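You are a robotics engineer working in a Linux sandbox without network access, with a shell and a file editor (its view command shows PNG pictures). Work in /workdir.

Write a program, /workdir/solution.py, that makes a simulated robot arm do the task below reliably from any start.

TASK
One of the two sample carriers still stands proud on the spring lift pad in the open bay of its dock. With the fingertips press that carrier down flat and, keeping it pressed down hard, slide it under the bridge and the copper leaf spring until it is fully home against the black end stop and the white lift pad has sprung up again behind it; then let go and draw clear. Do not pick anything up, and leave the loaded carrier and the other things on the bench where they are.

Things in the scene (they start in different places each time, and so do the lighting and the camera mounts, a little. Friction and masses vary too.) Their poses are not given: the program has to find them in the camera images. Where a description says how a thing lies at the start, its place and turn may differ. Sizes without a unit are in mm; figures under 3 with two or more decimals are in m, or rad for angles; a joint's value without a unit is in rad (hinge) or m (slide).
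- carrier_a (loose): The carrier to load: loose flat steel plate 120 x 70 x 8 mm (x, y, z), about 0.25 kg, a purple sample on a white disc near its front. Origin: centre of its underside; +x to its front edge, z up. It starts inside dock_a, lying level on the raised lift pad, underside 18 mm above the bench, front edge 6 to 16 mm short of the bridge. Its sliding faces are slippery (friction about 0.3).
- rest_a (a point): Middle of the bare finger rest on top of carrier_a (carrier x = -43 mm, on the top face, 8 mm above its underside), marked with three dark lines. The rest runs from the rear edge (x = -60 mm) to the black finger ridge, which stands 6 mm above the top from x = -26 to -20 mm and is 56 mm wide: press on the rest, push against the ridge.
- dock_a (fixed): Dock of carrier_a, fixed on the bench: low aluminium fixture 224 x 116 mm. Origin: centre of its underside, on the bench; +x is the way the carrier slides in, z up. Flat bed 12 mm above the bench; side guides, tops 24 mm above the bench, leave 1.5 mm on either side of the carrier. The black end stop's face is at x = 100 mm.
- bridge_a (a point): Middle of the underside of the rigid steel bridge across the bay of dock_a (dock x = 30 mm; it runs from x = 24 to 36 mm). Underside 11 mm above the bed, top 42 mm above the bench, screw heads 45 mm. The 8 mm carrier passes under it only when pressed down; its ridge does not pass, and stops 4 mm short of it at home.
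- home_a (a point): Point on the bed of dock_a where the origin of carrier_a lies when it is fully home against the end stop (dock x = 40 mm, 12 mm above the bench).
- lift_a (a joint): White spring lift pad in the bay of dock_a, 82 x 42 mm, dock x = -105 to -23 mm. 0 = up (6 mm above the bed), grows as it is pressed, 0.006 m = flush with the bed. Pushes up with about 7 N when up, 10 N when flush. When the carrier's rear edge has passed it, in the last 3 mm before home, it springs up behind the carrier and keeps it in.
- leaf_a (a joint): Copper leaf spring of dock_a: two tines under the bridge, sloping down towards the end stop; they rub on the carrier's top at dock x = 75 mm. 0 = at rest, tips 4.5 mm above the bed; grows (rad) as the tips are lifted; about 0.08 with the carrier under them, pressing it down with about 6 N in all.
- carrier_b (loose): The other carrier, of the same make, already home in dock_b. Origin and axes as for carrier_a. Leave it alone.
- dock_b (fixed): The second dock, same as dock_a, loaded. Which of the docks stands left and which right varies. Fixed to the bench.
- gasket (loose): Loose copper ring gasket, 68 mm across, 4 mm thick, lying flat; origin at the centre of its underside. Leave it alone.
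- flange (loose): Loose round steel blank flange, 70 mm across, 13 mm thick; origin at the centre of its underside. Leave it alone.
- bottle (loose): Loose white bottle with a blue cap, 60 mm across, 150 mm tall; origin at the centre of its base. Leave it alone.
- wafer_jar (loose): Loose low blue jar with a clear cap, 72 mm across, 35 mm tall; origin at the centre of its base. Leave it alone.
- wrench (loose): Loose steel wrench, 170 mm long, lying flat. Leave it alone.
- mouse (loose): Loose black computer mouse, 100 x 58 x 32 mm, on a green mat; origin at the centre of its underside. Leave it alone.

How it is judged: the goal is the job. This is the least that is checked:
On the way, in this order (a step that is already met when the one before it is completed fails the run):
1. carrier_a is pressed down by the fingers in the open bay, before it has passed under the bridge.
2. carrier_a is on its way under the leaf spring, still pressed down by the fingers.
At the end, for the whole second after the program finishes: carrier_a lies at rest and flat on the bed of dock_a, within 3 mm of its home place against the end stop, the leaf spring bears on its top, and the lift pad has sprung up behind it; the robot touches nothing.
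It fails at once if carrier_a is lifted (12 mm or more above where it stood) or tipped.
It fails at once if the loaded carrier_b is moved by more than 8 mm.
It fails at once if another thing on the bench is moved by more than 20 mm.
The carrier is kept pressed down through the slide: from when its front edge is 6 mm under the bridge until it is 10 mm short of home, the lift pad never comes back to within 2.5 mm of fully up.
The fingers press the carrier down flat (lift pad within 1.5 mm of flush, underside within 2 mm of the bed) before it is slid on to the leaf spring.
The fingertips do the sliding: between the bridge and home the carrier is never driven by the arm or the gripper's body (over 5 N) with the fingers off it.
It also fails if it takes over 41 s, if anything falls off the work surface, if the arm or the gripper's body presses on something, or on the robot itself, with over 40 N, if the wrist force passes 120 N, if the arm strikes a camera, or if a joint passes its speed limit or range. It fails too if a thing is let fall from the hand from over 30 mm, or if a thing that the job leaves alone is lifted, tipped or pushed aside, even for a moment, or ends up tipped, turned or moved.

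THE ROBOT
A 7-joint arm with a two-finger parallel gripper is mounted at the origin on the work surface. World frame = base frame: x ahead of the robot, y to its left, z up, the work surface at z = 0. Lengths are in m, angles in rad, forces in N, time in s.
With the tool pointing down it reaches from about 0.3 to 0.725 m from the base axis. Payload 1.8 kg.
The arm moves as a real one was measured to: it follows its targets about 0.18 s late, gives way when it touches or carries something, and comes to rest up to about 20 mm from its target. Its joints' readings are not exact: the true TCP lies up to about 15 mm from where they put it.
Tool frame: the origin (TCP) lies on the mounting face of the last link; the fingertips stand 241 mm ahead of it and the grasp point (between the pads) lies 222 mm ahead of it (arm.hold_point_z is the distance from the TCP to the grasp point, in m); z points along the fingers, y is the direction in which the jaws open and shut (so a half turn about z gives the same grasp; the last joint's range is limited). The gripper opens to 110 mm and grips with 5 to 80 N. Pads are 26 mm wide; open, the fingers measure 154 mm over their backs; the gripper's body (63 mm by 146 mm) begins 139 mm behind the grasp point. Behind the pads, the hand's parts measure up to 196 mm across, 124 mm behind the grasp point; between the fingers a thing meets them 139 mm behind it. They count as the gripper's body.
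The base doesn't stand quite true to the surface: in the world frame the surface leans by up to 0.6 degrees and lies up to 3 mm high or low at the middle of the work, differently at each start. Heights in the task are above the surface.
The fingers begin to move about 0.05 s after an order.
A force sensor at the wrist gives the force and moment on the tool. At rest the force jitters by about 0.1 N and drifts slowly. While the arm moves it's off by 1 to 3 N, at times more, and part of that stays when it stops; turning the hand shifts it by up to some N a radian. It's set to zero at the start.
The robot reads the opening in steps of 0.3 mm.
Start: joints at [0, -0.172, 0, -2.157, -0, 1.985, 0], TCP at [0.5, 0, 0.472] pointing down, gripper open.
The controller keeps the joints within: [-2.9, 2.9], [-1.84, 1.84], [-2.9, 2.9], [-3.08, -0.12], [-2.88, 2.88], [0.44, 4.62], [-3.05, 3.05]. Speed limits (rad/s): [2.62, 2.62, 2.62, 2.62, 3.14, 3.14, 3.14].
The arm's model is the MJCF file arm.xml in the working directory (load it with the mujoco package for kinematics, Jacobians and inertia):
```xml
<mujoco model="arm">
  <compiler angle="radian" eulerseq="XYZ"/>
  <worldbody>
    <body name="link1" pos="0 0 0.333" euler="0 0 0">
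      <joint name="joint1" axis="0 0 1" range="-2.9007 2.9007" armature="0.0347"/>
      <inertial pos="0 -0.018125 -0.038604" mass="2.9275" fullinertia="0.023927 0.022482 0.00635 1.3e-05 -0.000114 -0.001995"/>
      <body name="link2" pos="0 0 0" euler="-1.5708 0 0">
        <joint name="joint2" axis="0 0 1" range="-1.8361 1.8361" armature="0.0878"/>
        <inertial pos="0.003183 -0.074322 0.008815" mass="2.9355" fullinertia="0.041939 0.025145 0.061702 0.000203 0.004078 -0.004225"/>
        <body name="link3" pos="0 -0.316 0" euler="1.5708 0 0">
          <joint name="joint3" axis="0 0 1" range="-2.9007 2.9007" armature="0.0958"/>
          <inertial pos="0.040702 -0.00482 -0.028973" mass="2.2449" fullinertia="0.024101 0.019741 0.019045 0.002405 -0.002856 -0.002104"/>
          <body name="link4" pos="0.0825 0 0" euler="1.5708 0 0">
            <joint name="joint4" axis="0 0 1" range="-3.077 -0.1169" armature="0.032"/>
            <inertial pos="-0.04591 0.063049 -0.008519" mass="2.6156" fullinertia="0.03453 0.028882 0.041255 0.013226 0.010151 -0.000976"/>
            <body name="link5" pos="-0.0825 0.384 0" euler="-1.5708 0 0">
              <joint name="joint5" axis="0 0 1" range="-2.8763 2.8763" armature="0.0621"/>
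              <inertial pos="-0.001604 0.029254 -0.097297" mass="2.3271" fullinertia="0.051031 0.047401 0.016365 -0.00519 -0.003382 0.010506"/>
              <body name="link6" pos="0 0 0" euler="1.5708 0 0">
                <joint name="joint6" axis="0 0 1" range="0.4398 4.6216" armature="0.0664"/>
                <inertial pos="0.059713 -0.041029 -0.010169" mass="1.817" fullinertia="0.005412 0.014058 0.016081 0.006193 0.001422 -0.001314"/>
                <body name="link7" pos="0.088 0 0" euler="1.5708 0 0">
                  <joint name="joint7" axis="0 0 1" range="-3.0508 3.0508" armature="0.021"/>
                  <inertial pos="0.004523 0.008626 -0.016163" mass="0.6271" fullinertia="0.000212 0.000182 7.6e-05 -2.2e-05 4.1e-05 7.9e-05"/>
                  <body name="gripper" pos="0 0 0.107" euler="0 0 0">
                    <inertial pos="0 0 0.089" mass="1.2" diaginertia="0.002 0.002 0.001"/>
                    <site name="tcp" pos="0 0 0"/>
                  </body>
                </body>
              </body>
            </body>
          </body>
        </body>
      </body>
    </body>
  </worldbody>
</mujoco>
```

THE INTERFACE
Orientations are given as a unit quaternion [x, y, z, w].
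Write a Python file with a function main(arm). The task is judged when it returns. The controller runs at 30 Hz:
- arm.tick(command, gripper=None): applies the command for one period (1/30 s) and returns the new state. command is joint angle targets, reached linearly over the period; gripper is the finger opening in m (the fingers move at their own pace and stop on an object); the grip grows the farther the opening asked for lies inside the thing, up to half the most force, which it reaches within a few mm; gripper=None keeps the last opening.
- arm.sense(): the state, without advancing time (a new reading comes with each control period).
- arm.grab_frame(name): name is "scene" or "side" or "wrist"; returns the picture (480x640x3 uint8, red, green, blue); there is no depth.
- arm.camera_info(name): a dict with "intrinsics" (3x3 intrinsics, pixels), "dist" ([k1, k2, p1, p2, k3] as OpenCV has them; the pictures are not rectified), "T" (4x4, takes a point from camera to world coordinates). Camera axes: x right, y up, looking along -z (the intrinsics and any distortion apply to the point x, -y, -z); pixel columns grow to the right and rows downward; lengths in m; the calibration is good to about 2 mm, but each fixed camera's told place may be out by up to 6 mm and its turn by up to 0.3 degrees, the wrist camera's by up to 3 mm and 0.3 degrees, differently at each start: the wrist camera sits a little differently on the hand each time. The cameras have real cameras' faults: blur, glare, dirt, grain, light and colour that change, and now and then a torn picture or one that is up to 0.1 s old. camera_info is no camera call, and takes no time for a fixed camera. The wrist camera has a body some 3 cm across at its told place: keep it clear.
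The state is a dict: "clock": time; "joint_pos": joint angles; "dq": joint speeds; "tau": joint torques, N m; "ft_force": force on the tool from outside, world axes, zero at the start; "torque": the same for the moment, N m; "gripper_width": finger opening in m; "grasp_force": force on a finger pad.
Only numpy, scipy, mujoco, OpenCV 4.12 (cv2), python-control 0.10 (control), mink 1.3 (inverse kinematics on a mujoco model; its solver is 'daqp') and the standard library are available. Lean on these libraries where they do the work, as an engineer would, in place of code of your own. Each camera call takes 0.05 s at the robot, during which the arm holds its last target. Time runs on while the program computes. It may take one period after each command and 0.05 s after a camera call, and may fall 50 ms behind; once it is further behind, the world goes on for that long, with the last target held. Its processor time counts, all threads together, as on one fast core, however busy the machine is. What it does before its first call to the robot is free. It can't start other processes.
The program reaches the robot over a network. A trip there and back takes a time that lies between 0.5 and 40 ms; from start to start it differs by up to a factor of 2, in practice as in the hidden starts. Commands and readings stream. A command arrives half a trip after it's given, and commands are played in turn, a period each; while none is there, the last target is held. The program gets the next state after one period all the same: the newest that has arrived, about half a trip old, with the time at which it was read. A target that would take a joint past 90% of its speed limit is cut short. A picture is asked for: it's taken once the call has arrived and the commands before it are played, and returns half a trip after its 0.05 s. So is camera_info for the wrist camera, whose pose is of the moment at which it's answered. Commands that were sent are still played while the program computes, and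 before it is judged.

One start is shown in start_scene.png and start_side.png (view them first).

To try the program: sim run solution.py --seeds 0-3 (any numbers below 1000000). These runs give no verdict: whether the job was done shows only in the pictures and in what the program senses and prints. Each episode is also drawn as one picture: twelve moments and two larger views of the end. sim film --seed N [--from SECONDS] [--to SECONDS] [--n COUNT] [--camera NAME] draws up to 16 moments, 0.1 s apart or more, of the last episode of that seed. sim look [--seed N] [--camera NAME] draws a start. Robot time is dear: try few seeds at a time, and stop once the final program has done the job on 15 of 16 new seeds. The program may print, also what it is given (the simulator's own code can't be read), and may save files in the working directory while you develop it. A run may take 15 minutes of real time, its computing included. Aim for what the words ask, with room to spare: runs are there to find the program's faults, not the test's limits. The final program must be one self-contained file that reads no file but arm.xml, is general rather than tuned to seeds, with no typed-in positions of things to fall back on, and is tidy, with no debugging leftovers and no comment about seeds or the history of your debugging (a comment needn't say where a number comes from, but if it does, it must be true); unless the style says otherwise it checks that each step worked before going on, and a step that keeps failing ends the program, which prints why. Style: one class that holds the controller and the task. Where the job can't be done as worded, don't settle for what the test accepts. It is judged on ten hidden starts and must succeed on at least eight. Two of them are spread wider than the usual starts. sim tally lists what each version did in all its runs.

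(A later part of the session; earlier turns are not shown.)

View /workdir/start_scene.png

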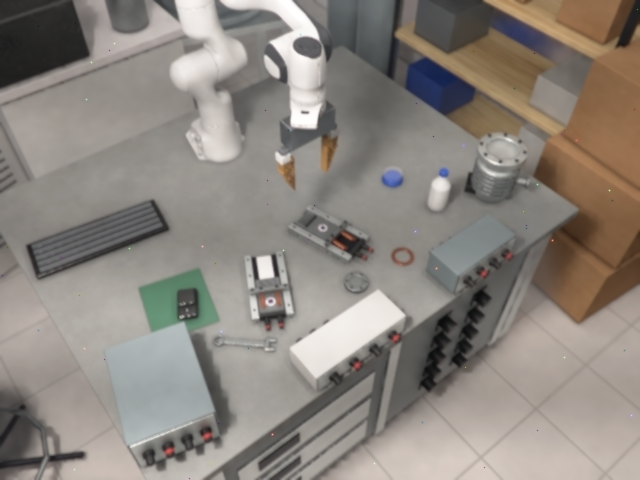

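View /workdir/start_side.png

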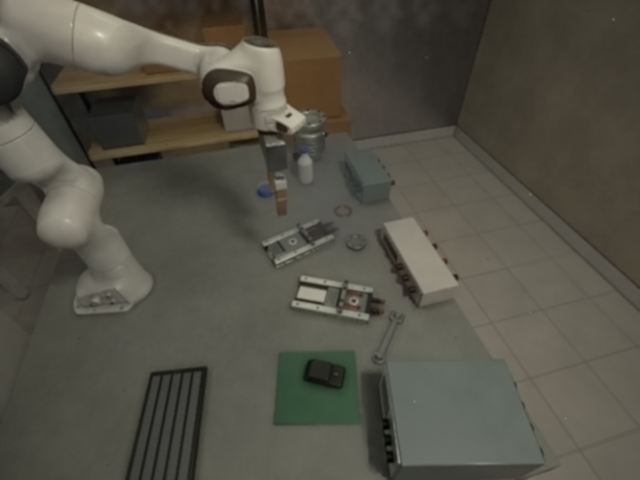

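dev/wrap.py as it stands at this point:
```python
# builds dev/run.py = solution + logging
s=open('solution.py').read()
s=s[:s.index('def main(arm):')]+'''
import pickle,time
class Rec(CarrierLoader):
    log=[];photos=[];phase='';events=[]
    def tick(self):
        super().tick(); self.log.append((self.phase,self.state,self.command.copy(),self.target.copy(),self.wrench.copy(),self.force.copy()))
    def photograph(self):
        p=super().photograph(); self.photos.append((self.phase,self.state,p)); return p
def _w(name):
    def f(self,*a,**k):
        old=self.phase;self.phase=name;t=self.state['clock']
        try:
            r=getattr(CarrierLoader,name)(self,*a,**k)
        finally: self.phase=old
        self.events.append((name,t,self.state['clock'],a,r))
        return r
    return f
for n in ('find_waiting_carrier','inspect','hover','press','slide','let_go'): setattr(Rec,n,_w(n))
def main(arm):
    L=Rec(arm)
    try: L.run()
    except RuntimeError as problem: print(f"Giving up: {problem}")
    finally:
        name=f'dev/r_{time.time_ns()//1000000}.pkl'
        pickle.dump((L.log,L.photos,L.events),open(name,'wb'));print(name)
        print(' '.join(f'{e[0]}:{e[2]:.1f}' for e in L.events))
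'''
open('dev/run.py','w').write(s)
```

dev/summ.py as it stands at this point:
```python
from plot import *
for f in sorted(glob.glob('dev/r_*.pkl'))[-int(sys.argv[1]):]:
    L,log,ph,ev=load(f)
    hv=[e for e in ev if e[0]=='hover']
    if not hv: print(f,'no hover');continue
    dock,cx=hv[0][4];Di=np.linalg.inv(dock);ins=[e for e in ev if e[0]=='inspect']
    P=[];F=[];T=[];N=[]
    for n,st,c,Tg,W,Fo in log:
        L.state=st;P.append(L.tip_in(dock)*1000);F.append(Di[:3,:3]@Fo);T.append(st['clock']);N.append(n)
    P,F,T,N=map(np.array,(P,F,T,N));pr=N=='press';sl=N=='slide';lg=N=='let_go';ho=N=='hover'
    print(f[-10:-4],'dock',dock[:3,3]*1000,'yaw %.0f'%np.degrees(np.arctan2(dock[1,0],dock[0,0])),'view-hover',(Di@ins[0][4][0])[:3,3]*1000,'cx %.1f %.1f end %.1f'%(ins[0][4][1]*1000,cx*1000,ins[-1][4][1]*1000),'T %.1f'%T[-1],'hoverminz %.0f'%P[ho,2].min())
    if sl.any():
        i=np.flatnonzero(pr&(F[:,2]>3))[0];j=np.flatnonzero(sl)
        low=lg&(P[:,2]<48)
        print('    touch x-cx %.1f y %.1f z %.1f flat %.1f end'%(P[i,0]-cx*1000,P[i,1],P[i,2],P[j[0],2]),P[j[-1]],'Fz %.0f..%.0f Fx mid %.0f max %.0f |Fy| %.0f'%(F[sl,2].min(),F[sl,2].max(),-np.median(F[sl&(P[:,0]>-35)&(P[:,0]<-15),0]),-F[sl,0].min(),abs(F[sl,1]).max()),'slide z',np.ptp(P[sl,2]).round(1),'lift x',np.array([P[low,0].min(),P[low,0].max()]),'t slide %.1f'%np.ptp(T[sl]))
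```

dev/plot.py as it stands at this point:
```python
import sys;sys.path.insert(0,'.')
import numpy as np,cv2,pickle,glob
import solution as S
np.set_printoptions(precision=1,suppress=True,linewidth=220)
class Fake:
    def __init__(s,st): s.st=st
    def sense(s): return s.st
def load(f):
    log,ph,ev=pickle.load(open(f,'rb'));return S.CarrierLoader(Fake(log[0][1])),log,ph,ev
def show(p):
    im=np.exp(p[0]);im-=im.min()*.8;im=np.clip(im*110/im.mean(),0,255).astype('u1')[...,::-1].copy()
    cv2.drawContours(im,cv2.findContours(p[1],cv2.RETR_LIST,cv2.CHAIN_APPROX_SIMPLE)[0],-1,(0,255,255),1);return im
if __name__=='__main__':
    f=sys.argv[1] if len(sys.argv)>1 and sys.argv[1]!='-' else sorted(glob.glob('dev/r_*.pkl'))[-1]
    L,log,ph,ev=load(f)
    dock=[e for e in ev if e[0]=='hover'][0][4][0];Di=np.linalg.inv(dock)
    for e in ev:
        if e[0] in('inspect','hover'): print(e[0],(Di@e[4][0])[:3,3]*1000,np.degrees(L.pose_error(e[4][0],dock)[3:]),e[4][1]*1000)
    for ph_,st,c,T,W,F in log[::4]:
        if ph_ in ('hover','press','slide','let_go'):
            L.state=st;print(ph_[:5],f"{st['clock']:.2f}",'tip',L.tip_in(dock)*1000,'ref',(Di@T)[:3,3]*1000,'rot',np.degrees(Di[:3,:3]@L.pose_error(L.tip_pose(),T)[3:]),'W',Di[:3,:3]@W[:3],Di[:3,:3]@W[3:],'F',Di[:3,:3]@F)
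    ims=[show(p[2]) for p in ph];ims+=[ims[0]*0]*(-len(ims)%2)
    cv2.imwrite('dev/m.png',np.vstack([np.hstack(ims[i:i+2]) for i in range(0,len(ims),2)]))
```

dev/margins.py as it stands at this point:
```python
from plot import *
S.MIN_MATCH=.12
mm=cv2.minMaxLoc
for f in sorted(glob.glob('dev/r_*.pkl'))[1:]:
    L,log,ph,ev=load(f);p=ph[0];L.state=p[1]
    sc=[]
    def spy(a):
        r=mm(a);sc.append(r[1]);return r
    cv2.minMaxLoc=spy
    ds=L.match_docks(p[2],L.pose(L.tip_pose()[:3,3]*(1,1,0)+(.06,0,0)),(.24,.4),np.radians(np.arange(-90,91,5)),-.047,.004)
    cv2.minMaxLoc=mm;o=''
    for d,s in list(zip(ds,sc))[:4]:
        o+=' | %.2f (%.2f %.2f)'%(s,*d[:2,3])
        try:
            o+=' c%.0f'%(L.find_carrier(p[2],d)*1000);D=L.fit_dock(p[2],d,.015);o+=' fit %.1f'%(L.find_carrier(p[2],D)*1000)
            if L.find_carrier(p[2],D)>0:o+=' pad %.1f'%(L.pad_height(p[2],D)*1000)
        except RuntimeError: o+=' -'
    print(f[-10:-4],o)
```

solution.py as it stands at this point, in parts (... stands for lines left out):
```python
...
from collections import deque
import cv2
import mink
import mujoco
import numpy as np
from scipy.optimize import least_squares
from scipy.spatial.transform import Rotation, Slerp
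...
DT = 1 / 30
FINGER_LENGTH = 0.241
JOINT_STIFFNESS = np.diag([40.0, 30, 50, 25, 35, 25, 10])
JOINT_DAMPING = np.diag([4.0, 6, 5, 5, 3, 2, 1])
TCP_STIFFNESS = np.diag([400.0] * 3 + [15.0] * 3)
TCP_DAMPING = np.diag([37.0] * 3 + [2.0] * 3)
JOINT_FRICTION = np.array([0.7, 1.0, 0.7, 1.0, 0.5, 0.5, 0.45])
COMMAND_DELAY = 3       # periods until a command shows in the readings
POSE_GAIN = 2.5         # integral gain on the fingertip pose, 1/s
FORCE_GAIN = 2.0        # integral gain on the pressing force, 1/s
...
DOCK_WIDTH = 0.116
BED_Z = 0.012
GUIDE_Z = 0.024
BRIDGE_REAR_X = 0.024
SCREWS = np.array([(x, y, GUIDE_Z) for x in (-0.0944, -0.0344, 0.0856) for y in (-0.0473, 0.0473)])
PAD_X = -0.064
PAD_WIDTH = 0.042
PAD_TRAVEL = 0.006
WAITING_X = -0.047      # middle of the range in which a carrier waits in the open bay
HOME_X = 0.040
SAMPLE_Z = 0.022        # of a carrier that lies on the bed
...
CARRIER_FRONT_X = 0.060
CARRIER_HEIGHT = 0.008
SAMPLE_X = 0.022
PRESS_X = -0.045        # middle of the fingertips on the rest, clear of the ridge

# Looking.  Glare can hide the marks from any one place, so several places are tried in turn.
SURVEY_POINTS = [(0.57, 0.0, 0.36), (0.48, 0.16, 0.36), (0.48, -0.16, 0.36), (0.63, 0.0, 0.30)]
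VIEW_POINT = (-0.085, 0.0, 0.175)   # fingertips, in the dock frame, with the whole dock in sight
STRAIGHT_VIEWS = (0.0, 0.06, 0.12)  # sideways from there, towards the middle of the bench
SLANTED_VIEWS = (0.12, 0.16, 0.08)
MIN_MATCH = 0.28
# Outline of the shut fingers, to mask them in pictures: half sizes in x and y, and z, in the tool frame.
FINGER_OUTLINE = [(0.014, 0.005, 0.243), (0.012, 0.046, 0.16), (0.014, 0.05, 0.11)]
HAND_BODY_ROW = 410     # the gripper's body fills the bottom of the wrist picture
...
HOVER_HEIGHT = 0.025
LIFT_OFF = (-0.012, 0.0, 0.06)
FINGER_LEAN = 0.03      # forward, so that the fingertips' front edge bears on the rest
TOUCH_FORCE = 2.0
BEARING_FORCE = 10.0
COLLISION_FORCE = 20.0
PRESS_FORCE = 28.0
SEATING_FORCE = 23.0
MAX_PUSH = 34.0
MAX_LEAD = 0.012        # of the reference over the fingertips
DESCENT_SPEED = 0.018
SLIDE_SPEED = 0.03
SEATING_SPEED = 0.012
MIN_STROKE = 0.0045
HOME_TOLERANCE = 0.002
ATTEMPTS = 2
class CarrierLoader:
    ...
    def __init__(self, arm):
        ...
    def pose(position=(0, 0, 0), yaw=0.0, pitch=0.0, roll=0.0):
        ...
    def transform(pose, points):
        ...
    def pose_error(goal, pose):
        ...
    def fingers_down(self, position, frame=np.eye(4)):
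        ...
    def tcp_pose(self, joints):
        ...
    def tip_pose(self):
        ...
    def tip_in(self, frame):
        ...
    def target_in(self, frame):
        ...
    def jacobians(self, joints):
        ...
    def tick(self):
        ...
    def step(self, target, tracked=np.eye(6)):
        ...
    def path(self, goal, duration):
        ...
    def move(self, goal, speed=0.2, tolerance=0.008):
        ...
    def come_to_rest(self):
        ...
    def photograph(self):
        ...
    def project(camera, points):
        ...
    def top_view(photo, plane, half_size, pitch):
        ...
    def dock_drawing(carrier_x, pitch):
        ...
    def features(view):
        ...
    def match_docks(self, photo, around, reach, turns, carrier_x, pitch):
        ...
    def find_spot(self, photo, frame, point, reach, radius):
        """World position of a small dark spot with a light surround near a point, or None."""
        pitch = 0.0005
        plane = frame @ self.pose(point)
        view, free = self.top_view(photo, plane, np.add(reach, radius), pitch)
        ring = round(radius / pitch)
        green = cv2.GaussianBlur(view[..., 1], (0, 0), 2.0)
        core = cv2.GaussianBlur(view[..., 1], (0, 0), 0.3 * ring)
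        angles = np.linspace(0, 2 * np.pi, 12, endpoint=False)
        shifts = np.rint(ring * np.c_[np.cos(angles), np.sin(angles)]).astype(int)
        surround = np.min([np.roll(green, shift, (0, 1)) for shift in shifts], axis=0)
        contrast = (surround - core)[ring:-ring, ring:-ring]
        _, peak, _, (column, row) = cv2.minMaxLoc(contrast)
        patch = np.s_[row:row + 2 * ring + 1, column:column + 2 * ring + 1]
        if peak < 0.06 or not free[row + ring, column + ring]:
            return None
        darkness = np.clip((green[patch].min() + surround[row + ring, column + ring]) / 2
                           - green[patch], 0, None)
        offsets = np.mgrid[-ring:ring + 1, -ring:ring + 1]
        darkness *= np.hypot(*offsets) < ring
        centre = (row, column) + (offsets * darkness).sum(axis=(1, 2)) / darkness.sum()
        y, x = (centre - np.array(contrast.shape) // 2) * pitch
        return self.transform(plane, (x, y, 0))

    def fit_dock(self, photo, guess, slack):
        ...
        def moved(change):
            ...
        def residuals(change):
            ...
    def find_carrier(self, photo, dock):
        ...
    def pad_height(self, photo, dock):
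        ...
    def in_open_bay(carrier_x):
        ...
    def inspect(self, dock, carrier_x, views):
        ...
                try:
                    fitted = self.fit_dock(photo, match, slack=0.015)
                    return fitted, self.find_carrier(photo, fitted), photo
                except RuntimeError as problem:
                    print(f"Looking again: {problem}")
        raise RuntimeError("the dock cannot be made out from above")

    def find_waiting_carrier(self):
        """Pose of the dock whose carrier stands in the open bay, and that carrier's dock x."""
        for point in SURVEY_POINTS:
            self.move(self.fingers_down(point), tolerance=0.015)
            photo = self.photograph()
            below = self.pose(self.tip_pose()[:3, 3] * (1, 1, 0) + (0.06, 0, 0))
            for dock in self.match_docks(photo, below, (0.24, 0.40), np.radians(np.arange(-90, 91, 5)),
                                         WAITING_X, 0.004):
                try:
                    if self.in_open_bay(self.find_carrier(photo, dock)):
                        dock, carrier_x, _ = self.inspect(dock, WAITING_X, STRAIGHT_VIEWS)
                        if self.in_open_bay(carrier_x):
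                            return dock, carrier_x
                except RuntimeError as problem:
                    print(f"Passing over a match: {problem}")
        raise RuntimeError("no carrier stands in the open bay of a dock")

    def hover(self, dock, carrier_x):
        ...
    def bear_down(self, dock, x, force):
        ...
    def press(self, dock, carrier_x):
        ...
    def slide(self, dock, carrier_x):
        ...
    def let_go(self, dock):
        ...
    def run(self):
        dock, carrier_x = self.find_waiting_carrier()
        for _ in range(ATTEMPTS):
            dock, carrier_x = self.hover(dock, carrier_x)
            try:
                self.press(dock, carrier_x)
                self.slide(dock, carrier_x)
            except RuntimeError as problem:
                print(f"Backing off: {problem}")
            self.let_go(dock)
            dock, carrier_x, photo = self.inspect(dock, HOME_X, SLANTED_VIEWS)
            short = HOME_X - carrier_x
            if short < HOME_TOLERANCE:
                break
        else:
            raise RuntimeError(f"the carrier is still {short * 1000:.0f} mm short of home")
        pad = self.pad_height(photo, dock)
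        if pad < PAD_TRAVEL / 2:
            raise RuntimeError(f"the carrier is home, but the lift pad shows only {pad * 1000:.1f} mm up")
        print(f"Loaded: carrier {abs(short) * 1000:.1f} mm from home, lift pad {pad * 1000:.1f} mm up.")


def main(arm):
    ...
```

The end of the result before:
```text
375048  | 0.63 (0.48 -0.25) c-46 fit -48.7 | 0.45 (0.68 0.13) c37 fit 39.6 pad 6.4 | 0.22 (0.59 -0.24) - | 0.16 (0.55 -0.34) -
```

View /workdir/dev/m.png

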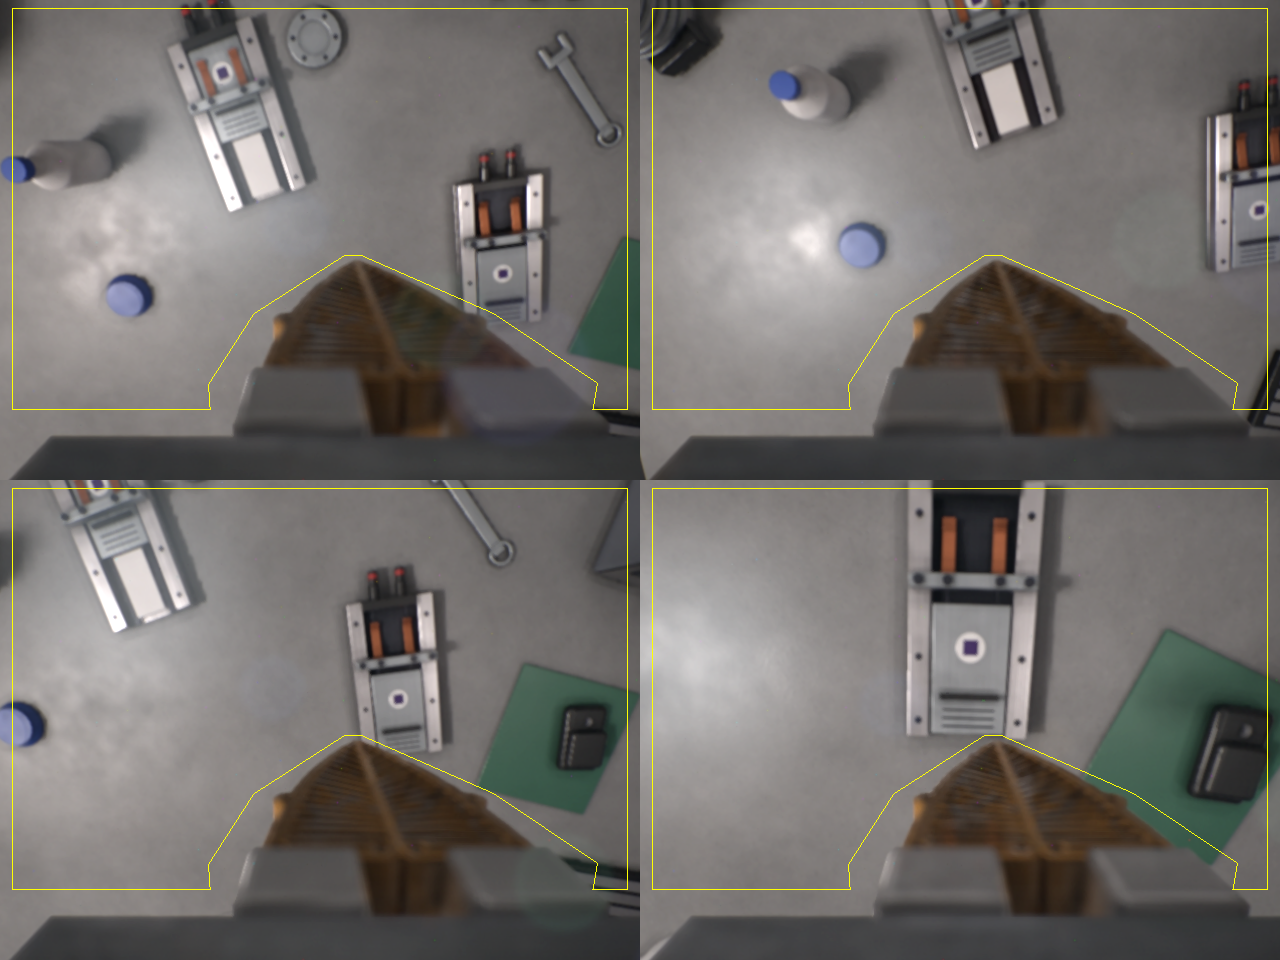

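```bash
cd /workdir; python - <<'E'
s=open('solution.py').read()
s=s.replace('f"the carrier is home, but the lift pad shows only {pad * 1000:.1f} mm up"','f"the carrier is home, but the pad shows only {pad * 1000:.1f} mm up"')
open('solution.py','w').write(s)
E
sim run solution.py --seeds 1000-1007
```

```text
seed 1000: ran (24.23 s, 0.73 s of it while the program computed)
  peaks (forces smoothed over 0.04 s; joint_speed as a share of its limit): {'wrist_N': 38.2, 'joint_speed': 0.43}
  printed:
    Loaded: carrier 0.1 mm from home, lift pad 5.1 mm up.
seed 1001: ran (23.82 s, 0.92 s of it while the program computed)
  peaks (forces smoothed over 0.04 s; joint_speed as a share of its limit): {'wrist_N': 37.92, 'joint_speed': 0.43}
  printed:
    Loaded: carrier 0.3 mm from home, lift pad 5.9 mm up.
seed 1002: ran (24.22 s, 0.77 s of it while the program computed)
  peaks (forces smoothed over 0.04 s; joint_speed as a share of its limit): {'wrist_N': 37.78, 'joint_speed': 0.43}
  printed:
    Loaded: carrier 0.5 mm from home, lift pad 5.5 mm up.
seed 1003: ran (23.69 s, 0.69 s of it while the program computed)
  peaks (forces smoothed over 0.04 s; joint_speed as a share of its limit): {'wrist_N': 36.75, 'joint_speed': 0.43}
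  printed:
    Loaded: carrier 0.2 mm from home, lift pad 6.9 mm up.
seed 1004: ran (24.07 s, 0.71 s of it while the program computed)
  peaks (forces smoothed over 0.04 s; joint_speed as a share of its limit): {'wrist_N': 38.45, 'joint_speed': 0.43}
  printed:
    Loaded: carrier 0.1 mm from home, lift pad 6.0 mm up.
seed 1005: ran (24.2 s, 0.67 s of it while the program computed)
  peaks (forces smoothed over 0.04 s; joint_speed as a share of its limit): {'wrist_N': 36.98, 'joint_speed': 0.43}
  printed:
    Loaded: carrier 1.5 mm from home, lift pad 6.0 mm up.
seed 1006: ran (24.22 s, 0.72 s of it while the program computed)
  peaks (forces smoothed over 0.04 s; joint_speed as a share of its limit): {'wrist_N': 37.52, 'joint_speed': 0.43}
  printed:
    Loaded: carrier 0.5 mm from home, lift pad 5.4 mm up.
seed 1007: ran (24.46 s, 0.75 s of it while the program computed)
  peaks (forces smoothed over 0.04 s; joint_speed as a share of its limit): {'wrist_N': 36.87, 'joint_speed': 0.43}
  printed:
    Loaded: carrier 0.4 mm from home, lift pad 5.2 mm up.
seed 1000 drawn, picture: /workdir/pics/film_22_1000.png
seed 1001 drawn, picture: /workdir/pics/film_22_1001.png
seed 1002 drawn, picture: /workdir/pics/film_22_1002.png
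seed 1003 drawn, picture: /workdir/pics/film_22_1003.png
seed 1004 drawn, picture: /workdir/pics/film_22_1004.png
seed 1005 drawn, picture: /workdir/pics/film_22_1005.png
seed 1006 drawn, picture: /workdir/pics/film_22_1006.png
seed 1007 drawn, picture: /workdir/pics/film_22_1007.png
8 run
```

View /workdir/pics/film_22_1005.png

```bash
cd /workdir; p=$(sim film --seed 1005 --from 10 --to 21 --n 12 --camera wrist | sed 's/.*picture: //'); echo $p; cp $p dev/f.png
```

View /workdir/dev/f.png

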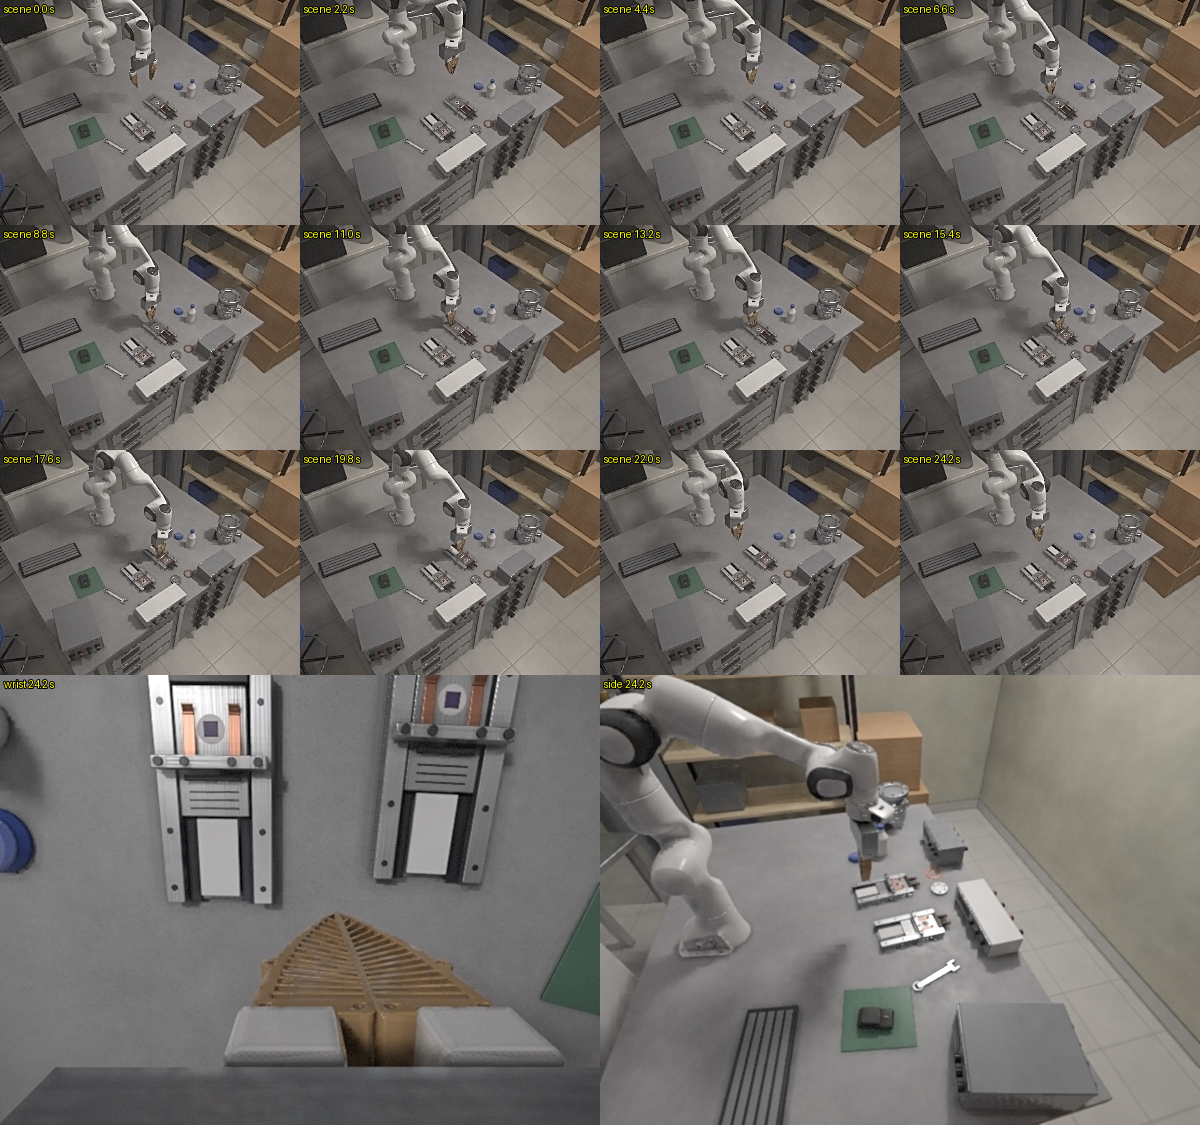

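```text
/workdir/pics/part_0_1005.png
```

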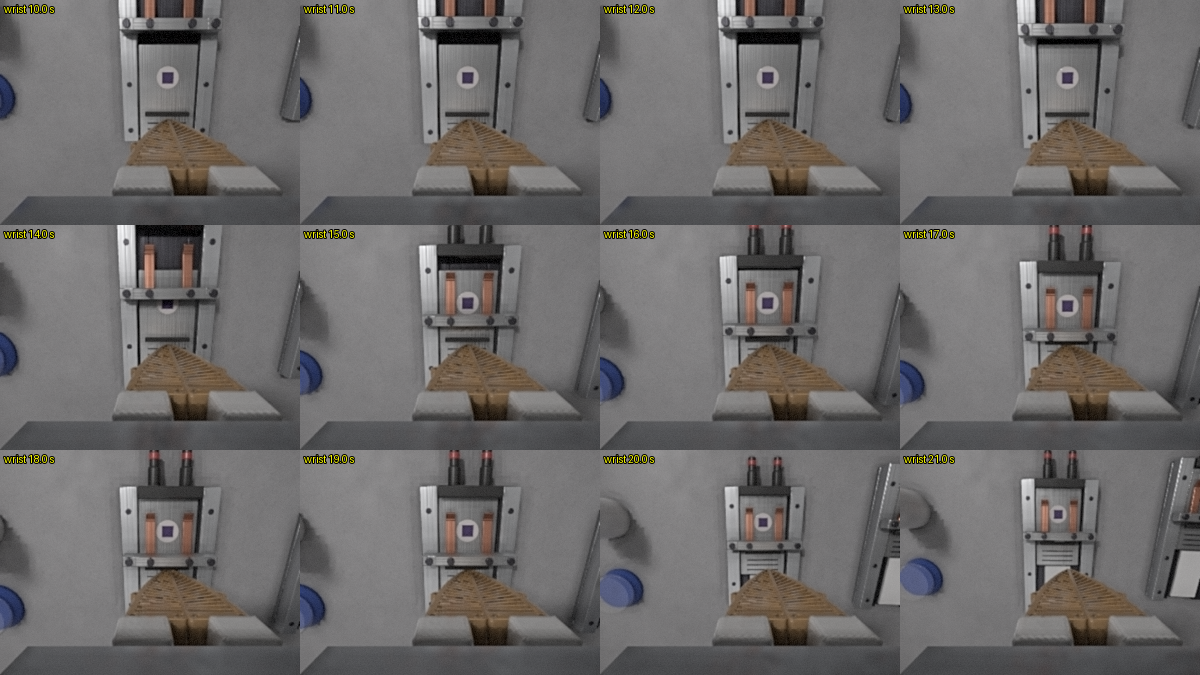

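```bash
cd /workdir; python dev/wrap.py; sim run dev/run.py --seeds 1005 | grep Load; python dev/summ.py 1; cat > dev/fin.py <<'E'
from plot import *
np.set_printoptions(precision=2)
out=[]
for f in sorted(glob.glob('dev/r_*.pkl'))[5:]:
    L,log,ph,ev=load(f);p=ph[-1][2];D=[e for e in ev if e[0]=='inspect'][-1][4][0]
    D=L.fit_dock(p,D,.015);Di=np.linalg.inv(D)
    sp=[L.find_spot(p,D,s,(.008,.006),.006) for s in S.SCREWS]
    print(f[-10:-4],'cx %.1f'%(L.find_carrier(p,D)*1000),[None if a is None else ((L.transform(Di,a)-s)[:2]*1000).round(1).tolist() for a,s in zip(sp,S.SCREWS)],L.project(p[2],L.transform(D,S.SCREWS))[:,1].round())
    v,_=L.top_view(p,D@L.pose((0,0,.02)),(.125,.062),.0004);v=np.exp(v);out.append(np.clip((v-v.min())*255/np.ptp(v),0,255).astype('u1')[...,::-1])
cv2.imwrite('dev/m.png',np.vstack([np.hstack(out[-4:-2]),np.hstack(out[-2:])]))
E
python dev/fin.py
```

View /workdir/dev/m.png

```text
    Loaded: carrier 1.5 mm from home, lift pad 6.0 mm up.
655488 dock [572.7  85.4   9.1] yaw 4 view-hover [ 0.1 -2.2  0.2] cx -48.4 -48.3 end 38.5 T 22.8 hoverminz 51
    touch x-cx -44.1 y -0.2 z 22.4 flat 15.0 end [ 1.5  0.2 15.6] Fz 23..31 Fx mid 12 max 24 |Fy| 1 slide z 0.7 lift x [-4.2  1.5] t slide 6.2
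090374 cx 40.2 [[0.1, 0.0], [-0.0, 0.0], [0.0, -0.1], [-0.0, 0.1], [-0.1, -0.0], [0.0, 0.0]] [241. 241. 178. 179.  36.  36.]
090796 cx 39.7 [[0.2, -0.1], [0.0, 0.1], [0.1, -0.1], [-0.1, 0.1], [-0.1, -0.1], [0.0, 0.1]] [241. 241. 178. 179.  35.  37.]
091127 cx 39.6 [[0.2, -0.1], [-0.1, 0.2], [0.1, -0.1], [-0.1, 0.1], [-0.1, -0.1], [0.0, -0.0]] [232. 233. 168. 169.  22.  23.]
093000 cx 39.9 [[0.1, -0.1], [-0.1, 0.1], [0.1, -0.0], [0.0, 0.1], [-0.0, -0.1], [-0.1, -0.0]] [235. 235. 171. 172.  25.  26.]
158570 cx 39.4 [[0.2, -0.0], [-0.1, 0.1], [0.1, -0.0], [-0.0, 0.1], [-0.1, -0.1], [-0.0, 0.0]] [244. 244. 182. 182.  40.  41.]
161605 cx 40.0 [[0.0, -0.0], [0.1, 0.1], [-0.0, -0.1], [0.0, 0.0], [0.0, -0.1], [-0.1, 0.1]] [232. 231. 169. 168.  24.  23.]
375048 cx 40.0 [[0.2, -0.0], [-0.1, 0.1], [0.0, -0.1], [0.0, 0.1], [-0.1, -0.1], [0.0, 0.0]] [237. 237. 173. 174.  27.  28.]
655488 cx 38.5 [[0.1, -0.0], [0.2, 0.1], [-0.0, -0.1], [-0.0, 0.1], [0.0, -0.2], [-0.2, 0.2]] [232. 231. 169. 167.  24.  23.]
```

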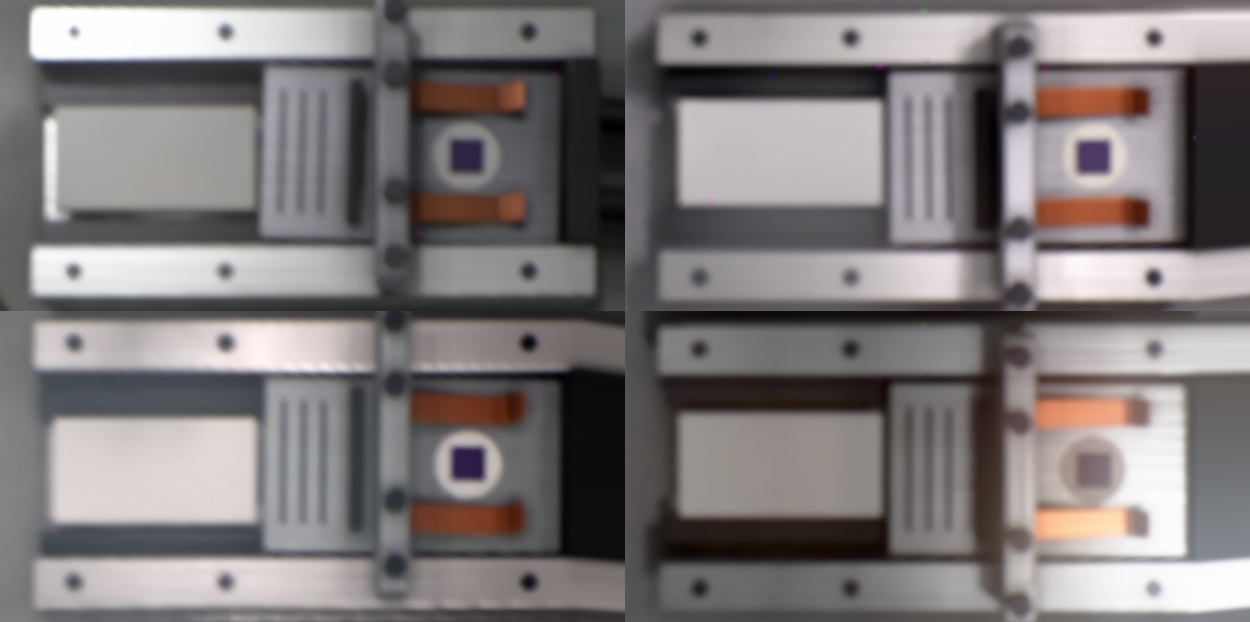

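```bash
cd /workdir; cp solution.py dev/v_before.py; python - <<'E'
s=open('solution.py').read()
a=s.index("        patch = np.s_[row");b=s.index("        centre = (row, column)")
s=s[:a]+'''        if peak < 0.06 or not free[row + ring, column + ring]:
            return None
        # Glare slopes the brightness, so the spot is weighed against a plane fitted to its surround.
        patch = green[row:row + 2 * ring + 1, column:column + 2 * ring + 1]
        offsets = np.mgrid[-ring:ring + 1, -ring:ring + 1]
        distance = np.hypot(*offsets)
        terms = np.dstack([*offsets, np.ones_like(distance)])
        rim = np.abs(distance - ring) < 1
        darkness = (terms @ np.linalg.lstsq(terms[rim], patch[rim])[0] - patch) * (distance < ring)
        darkness = np.clip(darkness / darkness.max() - 0.4, 0, 0.3)
'''+s[b:]
s=s.replace("VIEW_POINT = (-0.085,","VIEW_POINT = (-0.078,")
open('solution.py','w').write(s)
E
python -c "import numpy;print(numpy.__version__)"; python dev/fin.py; python dev/margins.py
cat > dev/allph.py <<'E'
from plot import *
for f in sorted(glob.glob('dev/r_*.pkl'))[1:]:
    L,log,ph,ev=load(f);D=[e for e in ev if e[0]=='inspect'][0][4][0];o=''
    for n,st,p in ph:
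        if n=='find_waiting_carrier':continue
        d=L.fit_dock(p,D,.01);k=sum(L.find_spot(p,d,s,(.008,.006),.006) is not None for s in S.SCREWS)
        o+=f' {n}:{k} {L.find_carrier(p,d)*1000:.1f}'
    print(f[-10:-4],o)
E
python dev/allph.py
```

```text
2.3.5
090374 cx 40.2 [[0.1, 0.0], [-0.0, 0.0], [0.0, -0.1], [-0.0, 0.1], [-0.1, -0.1], [0.0, 0.0]] [240. 241. 178. 179.  36.  36.]
090796 cx 39.8 [[0.2, -0.1], [0.0, 0.1], [0.0, -0.1], [-0.1, 0.1], [-0.1, -0.1], [0.0, 0.1]] [241. 241. 178. 179.  35.  37.]
091127 cx 40.0 [[0.2, 0.0], [-0.1, 0.1], [0.1, -0.1], [-0.0, 0.1], [-0.1, -0.1], [-0.0, -0.0]] [232. 233. 168. 169.  22.  23.]
093000 cx 40.0 [[0.1, -0.0], [-0.0, 0.0], [0.0, -0.0], [0.0, 0.1], [-0.0, -0.1], [-0.0, 0.0]] [235. 235. 171. 172.  25.  26.]
158570 cx 39.4 [[0.2, -0.0], [-0.1, 0.1], [0.1, -0.0], [-0.0, 0.0], [-0.1, -0.1], [-0.0, 0.1]] [244. 244. 182. 182.  40.  41.]
161605 cx 40.0 [[0.0, -0.1], [0.1, 0.1], [-0.0, -0.1], [0.0, 0.0], [0.0, -0.1], [-0.1, 0.1]] [232. 231. 169. 168.  24.  23.]
375048 cx 40.0 [[0.1, -0.0], [-0.0, 0.1], [0.0, -0.0], [-0.0, -0.0], [-0.1, -0.1], [0.0, 0.1]] [237. 237. 173. 174.  27.  28.]
655488 cx 39.4 [[0.0, -0.1], [0.2, 0.1], [-0.1, -0.1], [-0.0, 0.0], [0.0, -0.1], [-0.2, 0.1]] [232. 231. 169. 167.  24.  23.]
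930732  | 0.74 (0.55 0.10) c-46 fit -47.1 | 0.48 (0.53 -0.08) c40 fit 40.2 pad 6.1 | 0.22 (0.66 -0.03) - | 0.17 (0.59 0.37) -
931828  | 0.77 (0.64 -0.16) c-50 fit -51.8 | 0.51 (0.66 0.10) c38 fit 39.8 pad 3.9 | 0.24 (0.73 -0.02) - | 0.22 (0.76 -0.13) c-24 -
932012  | 0.64 (0.65 0.20) c-48 fit -45.5 | 0.49 (0.67 -0.07) c42 fit 39.6 pad 6.5 | 0.22 (0.77 0.16) - | 0.19 (0.53 0.23) -
933937  | 0.67 (0.62 -0.21) c-48 fit -50.9 | 0.54 (0.63 0.04) c39 fit 40.0 pad 15.0 | 0.19 (0.73 -0.29) - | 0.19 (0.73 -0.14) -
090374  | 0.75 (0.62 -0.21) c-44 fit -43.7 | 0.30 (0.65 0.22) c42 - | 0.20 (0.75 -0.21) - | 0.18 (0.52 0.22) -
090796  | 0.81 (0.67 -0.06) c-48 fit -50.7 | 0.54 (0.68 0.23) c37 fit 39.7 pad 5.4 | 0.23 (0.79 -0.04) - | 0.20 (0.77 0.09) -
091127  | 0.61 (0.58 -0.20) c-52 fit -50.9 | 0.43 (0.51 0.14) c42 fit 40.4 pad 3.7 | 0.18 (0.73 -0.24) - | 0.17 (0.63 0.10) -
093000  | 0.55 (0.44 -0.24) c-45 fit -48.0 | 0.54 (0.58 0.02) c39 fit 40.1 pad 5.5 | 0.25 (0.72 0.08) c-62 - | 0.25 (0.56 -0.24) c-9 -
158570  | 0.78 (0.67 -0.13) c-49 fit -48.7 | 0.35 (0.46 0.01) c43 - | 0.24 (0.79 -0.10) - | 0.21 (0.61 -0.01) -
161605  | 0.57 (0.48 0.20) c-48 fit -48.3 | 0.35 (0.42 -0.23) c46 fit 40.7 pad 5.2 | 0.18 (0.53 -0.22) - | 0.18 (0.72 0.14) -
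375048  | 0.63 (0.48 -0.25) c-46 fit -48.8 | 0.45 (0.68 0.13) c37 fit 39.6 pad 5.5 | 0.22 (0.59 -0.24) - | 0.16 (0.55 -0.34) -
655488  | 0.64 (0.57 0.08) c-47 fit -48.9 | 0.39 (0.61 -0.14) c42 fit 39.9 pad 5.6 | 0.20 (0.70 0.09) - | 0.19 (0.71 -0.22) -
930732  inspect:6 -46.3 hover:4 -46.3 inspect:6 40.1
931828  inspect:6 -51.3 hover:4 -51.4 inspect:6 40.2
932012  inspect:6 -45.2 hover:4 -45.1 inspect:6 39.9
933937  inspect:6 -50.6 hover:4 -50.5 inspect:6 39.7
090374  inspect:6 -43.5 hover:4 -43.5 inspect:6 40.2
090796  inspect:6 -50.6 hover:4 -50.7 inspect:6 39.8
091127  inspect:6 -50.6 hover:4 -50.6 inspect:6 39.9
093000  inspect:6 -47.1 hover:4 -47.2 inspect:6 39.9
158570  inspect:6 -48.6 hover:4 -48.5 inspect:6 39.4
161605  inspect:6 -47.2 hover:4 -47.2 inspect:6 40.0
375048  inspect:6 -47.2 hover:4 -47.3 inspect:6 -46.1 hover:4 -46.2 inspect:6 39.9
655488  inspect:6 -48.3 hover:4 -48.3 inspect:6 39.4
```

```bash
cd /workdir; sim run solution.py --seeds 2000-2007 | tee dev/final_a.txt | grep -v -e drawn -e printed
```

```text
seed 2000: ran (25.05 s, 0.68 s of it while the program computed)
  peaks (forces smoothed over 0.04 s; joint_speed as a share of its limit): {'wrist_N': 38.04, 'joint_speed': 0.43}
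    Loaded: carrier 0.2 mm from home, lift pad 5.0 mm up.
seed 2001: ran (23.85 s, 0.39 s of it while the program computed)
  peaks (forces smoothed over 0.04 s; joint_speed as a share of its limit): {'wrist_N': 37.87, 'joint_speed': 0.43}
    Loaded: carrier 0.2 mm from home, lift pad 5.1 mm up.
seed 2002: ran (24.27 s, 0.66 s of it while the program computed)
  peaks (forces smoothed over 0.04 s; joint_speed as a share of its limit): {'wrist_N': 38.15, 'joint_speed': 0.43}
    Loaded: carrier 0.2 mm from home, lift pad 5.4 mm up.
seed 2003: ran (23.78 s, 0.69 s of it while the program computed)
  peaks (forces smoothed over 0.04 s; joint_speed as a share of its limit): {'wrist_N': 37.85, 'joint_speed': 0.43}
    Loaded: carrier 0.2 mm from home, lift pad 5.5 mm up.
seed 2004: ran (24.04 s, 0.71 s of it while the program computed)
  peaks (forces smoothed over 0.04 s; joint_speed as a share of its limit): {'wrist_N': 37.14, 'joint_speed': 0.43}
    Loaded: carrier 0.4 mm from home, lift pad 4.9 mm up.
seed 2005: ran (24.14 s, 0.75 s of it while the program computed)
  peaks (forces smoothed over 0.04 s; joint_speed as a share of its limit): {'wrist_N': 38.29, 'joint_speed': 0.43}
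    Loaded: carrier 0.2 mm from home, lift pad 5.5 mm up.
seed 2006: ran (24.01 s, 0.72 s of it while the program computed)
  peaks (forces smoothed over 0.04 s; joint_speed as a share of its limit): {'wrist_N': 37.99, 'joint_speed': 0.43}
    Loaded: carrier 0.3 mm from home, lift pad 6.4 mm up.
seed 2007: ran (24.13 s, 0.68 s of it while the program computed)
  peaks (forces smoothed over 0.04 s; joint_speed as a share of its limit): {'wrist_N': 36.81, 'joint_speed': 0.43}
    Loaded: carrier 0.2 mm from home, lift pad 5.2 mm up.
8 run
```

```bash
cd /workdir; sim run solution.py --seeds 2008-2015 | tee dev/final_b.txt | grep -v -e drawn -e printed; sim tally
python - <<'E'
import cv2,numpy as np,glob
t=[];u=[]
for s in range(2000,2016):
    im=cv2.imread(glob.glob(f'pics/film_*_{s}.png')[0])
    w=im[675:960,:600].astype(float);w=np.clip(w*115/w.mean(),0,255).astype('u1');w=cv2.resize(w,(480,228));cv2.putText(w,str(s),(5,220),0,.7,(0,255,0),2);t.append(w)
    a,b=im[:225,:300],im[450:675,900:1200];u.append(cv2.resize(np.hstack([a[50:190,50:270],b[50:190,50:270]]),(480,153)))
cv2.imwrite('dev/m.png',np.vstack([np.hstack(x[i:i+4]) for i in range(0,16,4) for x in (t,u)]))
E
```

View /workdir/dev/m.png

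```text
seed 2008: ran (23.69 s, 0.71 s of it while the program computed)
  peaks (forces smoothed over 0.04 s; joint_speed as a share of its limit): {'wrist_N': 37.12, 'joint_speed': 0.43}
    Loaded: carrier 0.0 mm from home, lift pad 4.9 mm up.
seed 2009: ran (23.73 s, 0.43 s of it while the program computed)
  peaks (forces smoothed over 0.04 s; joint_speed as a share of its limit): {'wrist_N': 37.45, 'joint_speed': 0.43}
    Loaded: carrier 0.3 mm from home, lift pad 5.8 mm up.
seed 2010: ran (24.25 s, 0.43 s of it while the program computed)
  peaks (forces smoothed over 0.04 s; joint_speed as a share of its limit): {'wrist_N': 37.34, 'joint_speed': 0.43}
    Loaded: carrier 0.1 mm from home, lift pad 6.1 mm up.
seed 2011: ran (23.63 s, 0.68 s of it while the program computed)
  peaks (forces smoothed over 0.04 s; joint_speed as a share of its limit): {'wrist_N': 37.98, 'joint_speed': 0.43}
    Loaded: carrier 0.5 mm from home, lift pad 4.5 mm up.
seed 2012: ran (24.41 s, 0.72 s of it while the program computed)
  peaks (forces smoothed over 0.04 s; joint_speed as a share of its limit): {'wrist_N': 38.25, 'joint_speed': 0.43}
    Loaded: carrier 0.1 mm from home, lift pad 7.0 mm up.
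seed 2013: ran (23.65 s, 0.36 s of it while the program computed)
  peaks (forces smoothed over 0.04 s; joint_speed as a share of its limit): {'wrist_N': 37.8, 'joint_speed': 0.43}
    Loaded: carrier 0.6 mm from home, lift pad 5.0 mm up.
seed 2014: ran (23.71 s, 0.47 s of it while the program computed)
  peaks (forces smoothed over 0.04 s; joint_speed as a share of its limit): {'wrist_N': 38.15, 'joint_speed': 0.43}
    Loaded: carrier 0.1 mm from home, lift pad 5.3 mm up.
seed 2015: ran (24.82 s, 0.68 s of it while the program computed)
  peaks (forces smoothed over 0.04 s; joint_speed as a share of its limit): {'wrist_N': 37.33, 'joint_speed': 0.43}
    Loaded: carrier 0.4 mm from home, lift pad 4.9 mm up.
8 run
version 1, dev/probe1.py: 2 runs, on seeds 0-1; peak wrist force 1 N, highest fall 0 mm, largest shift of a thing to be left alone 0 mm
version 2, dev/run.py: 1 runs, on seeds 0; peak wrist force 40 N, highest fall 0 mm, largest shift of a thing to be left alone 0 mm
version 3, dev/run.py: 4 runs, on seeds 1-4; peak wrist force 41 N, highest fall 0 mm, largest shift of a thing to be left alone 0 mm
version 4, dev/run.py: 6 runs, on seeds 18,20,24,41-42,60; peak wrist force 42 N, highest fall 0 mm, largest shift of a thing to be left alone 0 mm
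version 5, dev/fault.py: 1 runs, on seeds 9; peak wrist force 38 N, highest fall 0 mm, largest shift of a thing to be left alone 0 mm
version 6, solution.py: 8 runs, on seeds 1000-1007; peak wrist force 38 N, highest fall 0 mm, largest shift of a thing to be left alone 0 mm
version 7, dev/run.py: 1 runs, on seeds 1005; peak wrist force 37 N, highest fall 0 mm, largest shift of a thing to be left alone 0 mm
version 8, solution.py as it stands: 16 runs, on seeds 2000-2015; peak wrist force 38 N, highest fall 0 mm, largest shift of a thing to be left alone 0 mm
```

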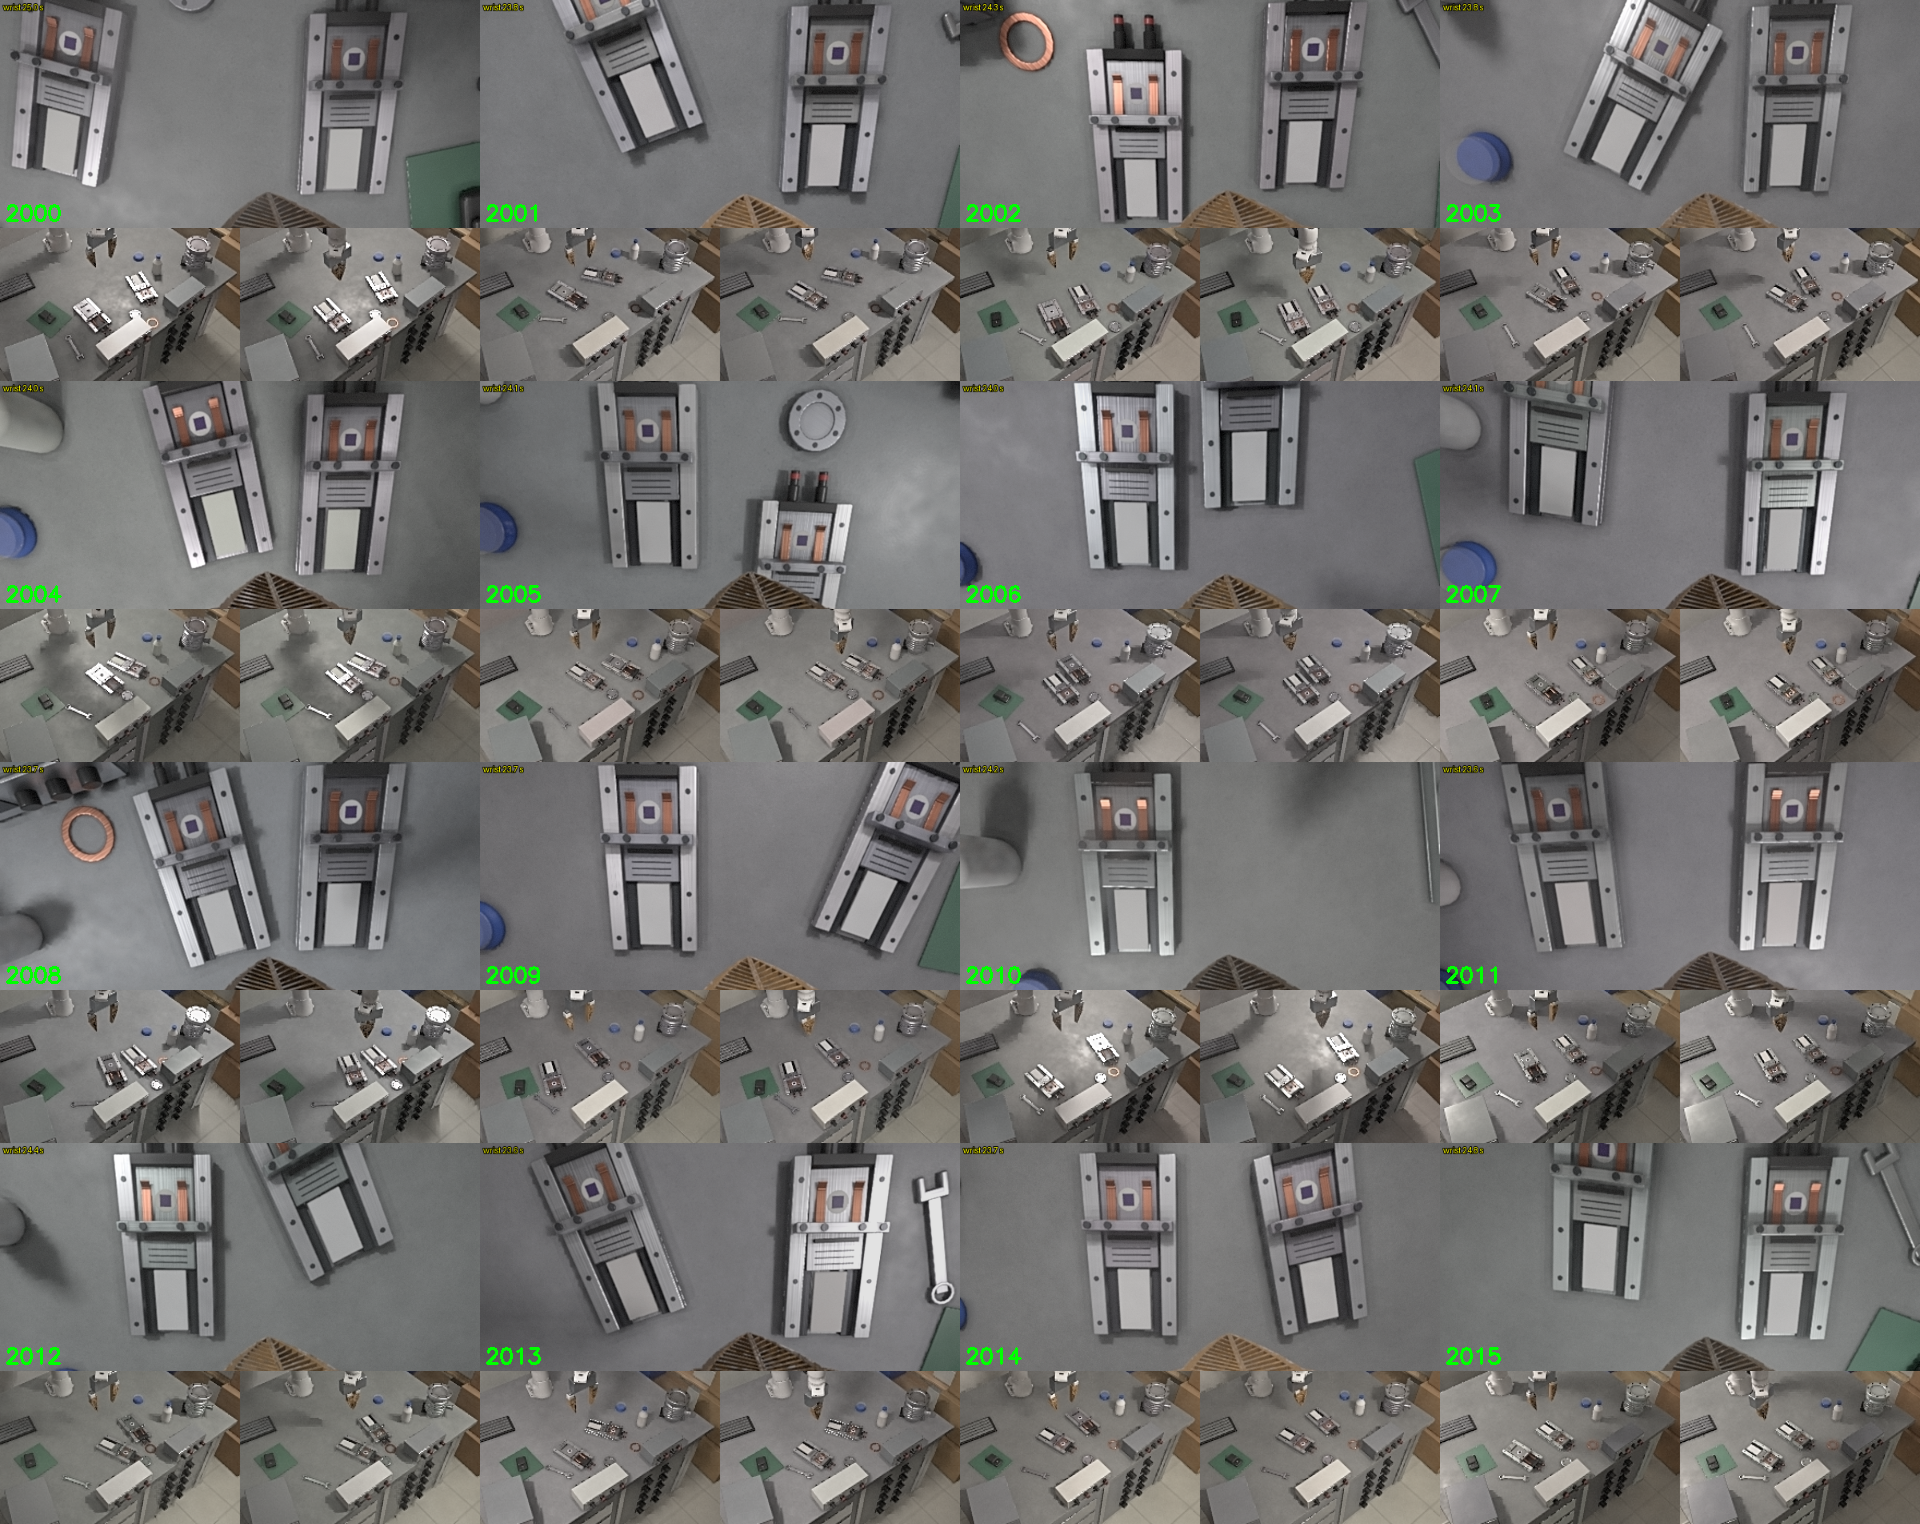

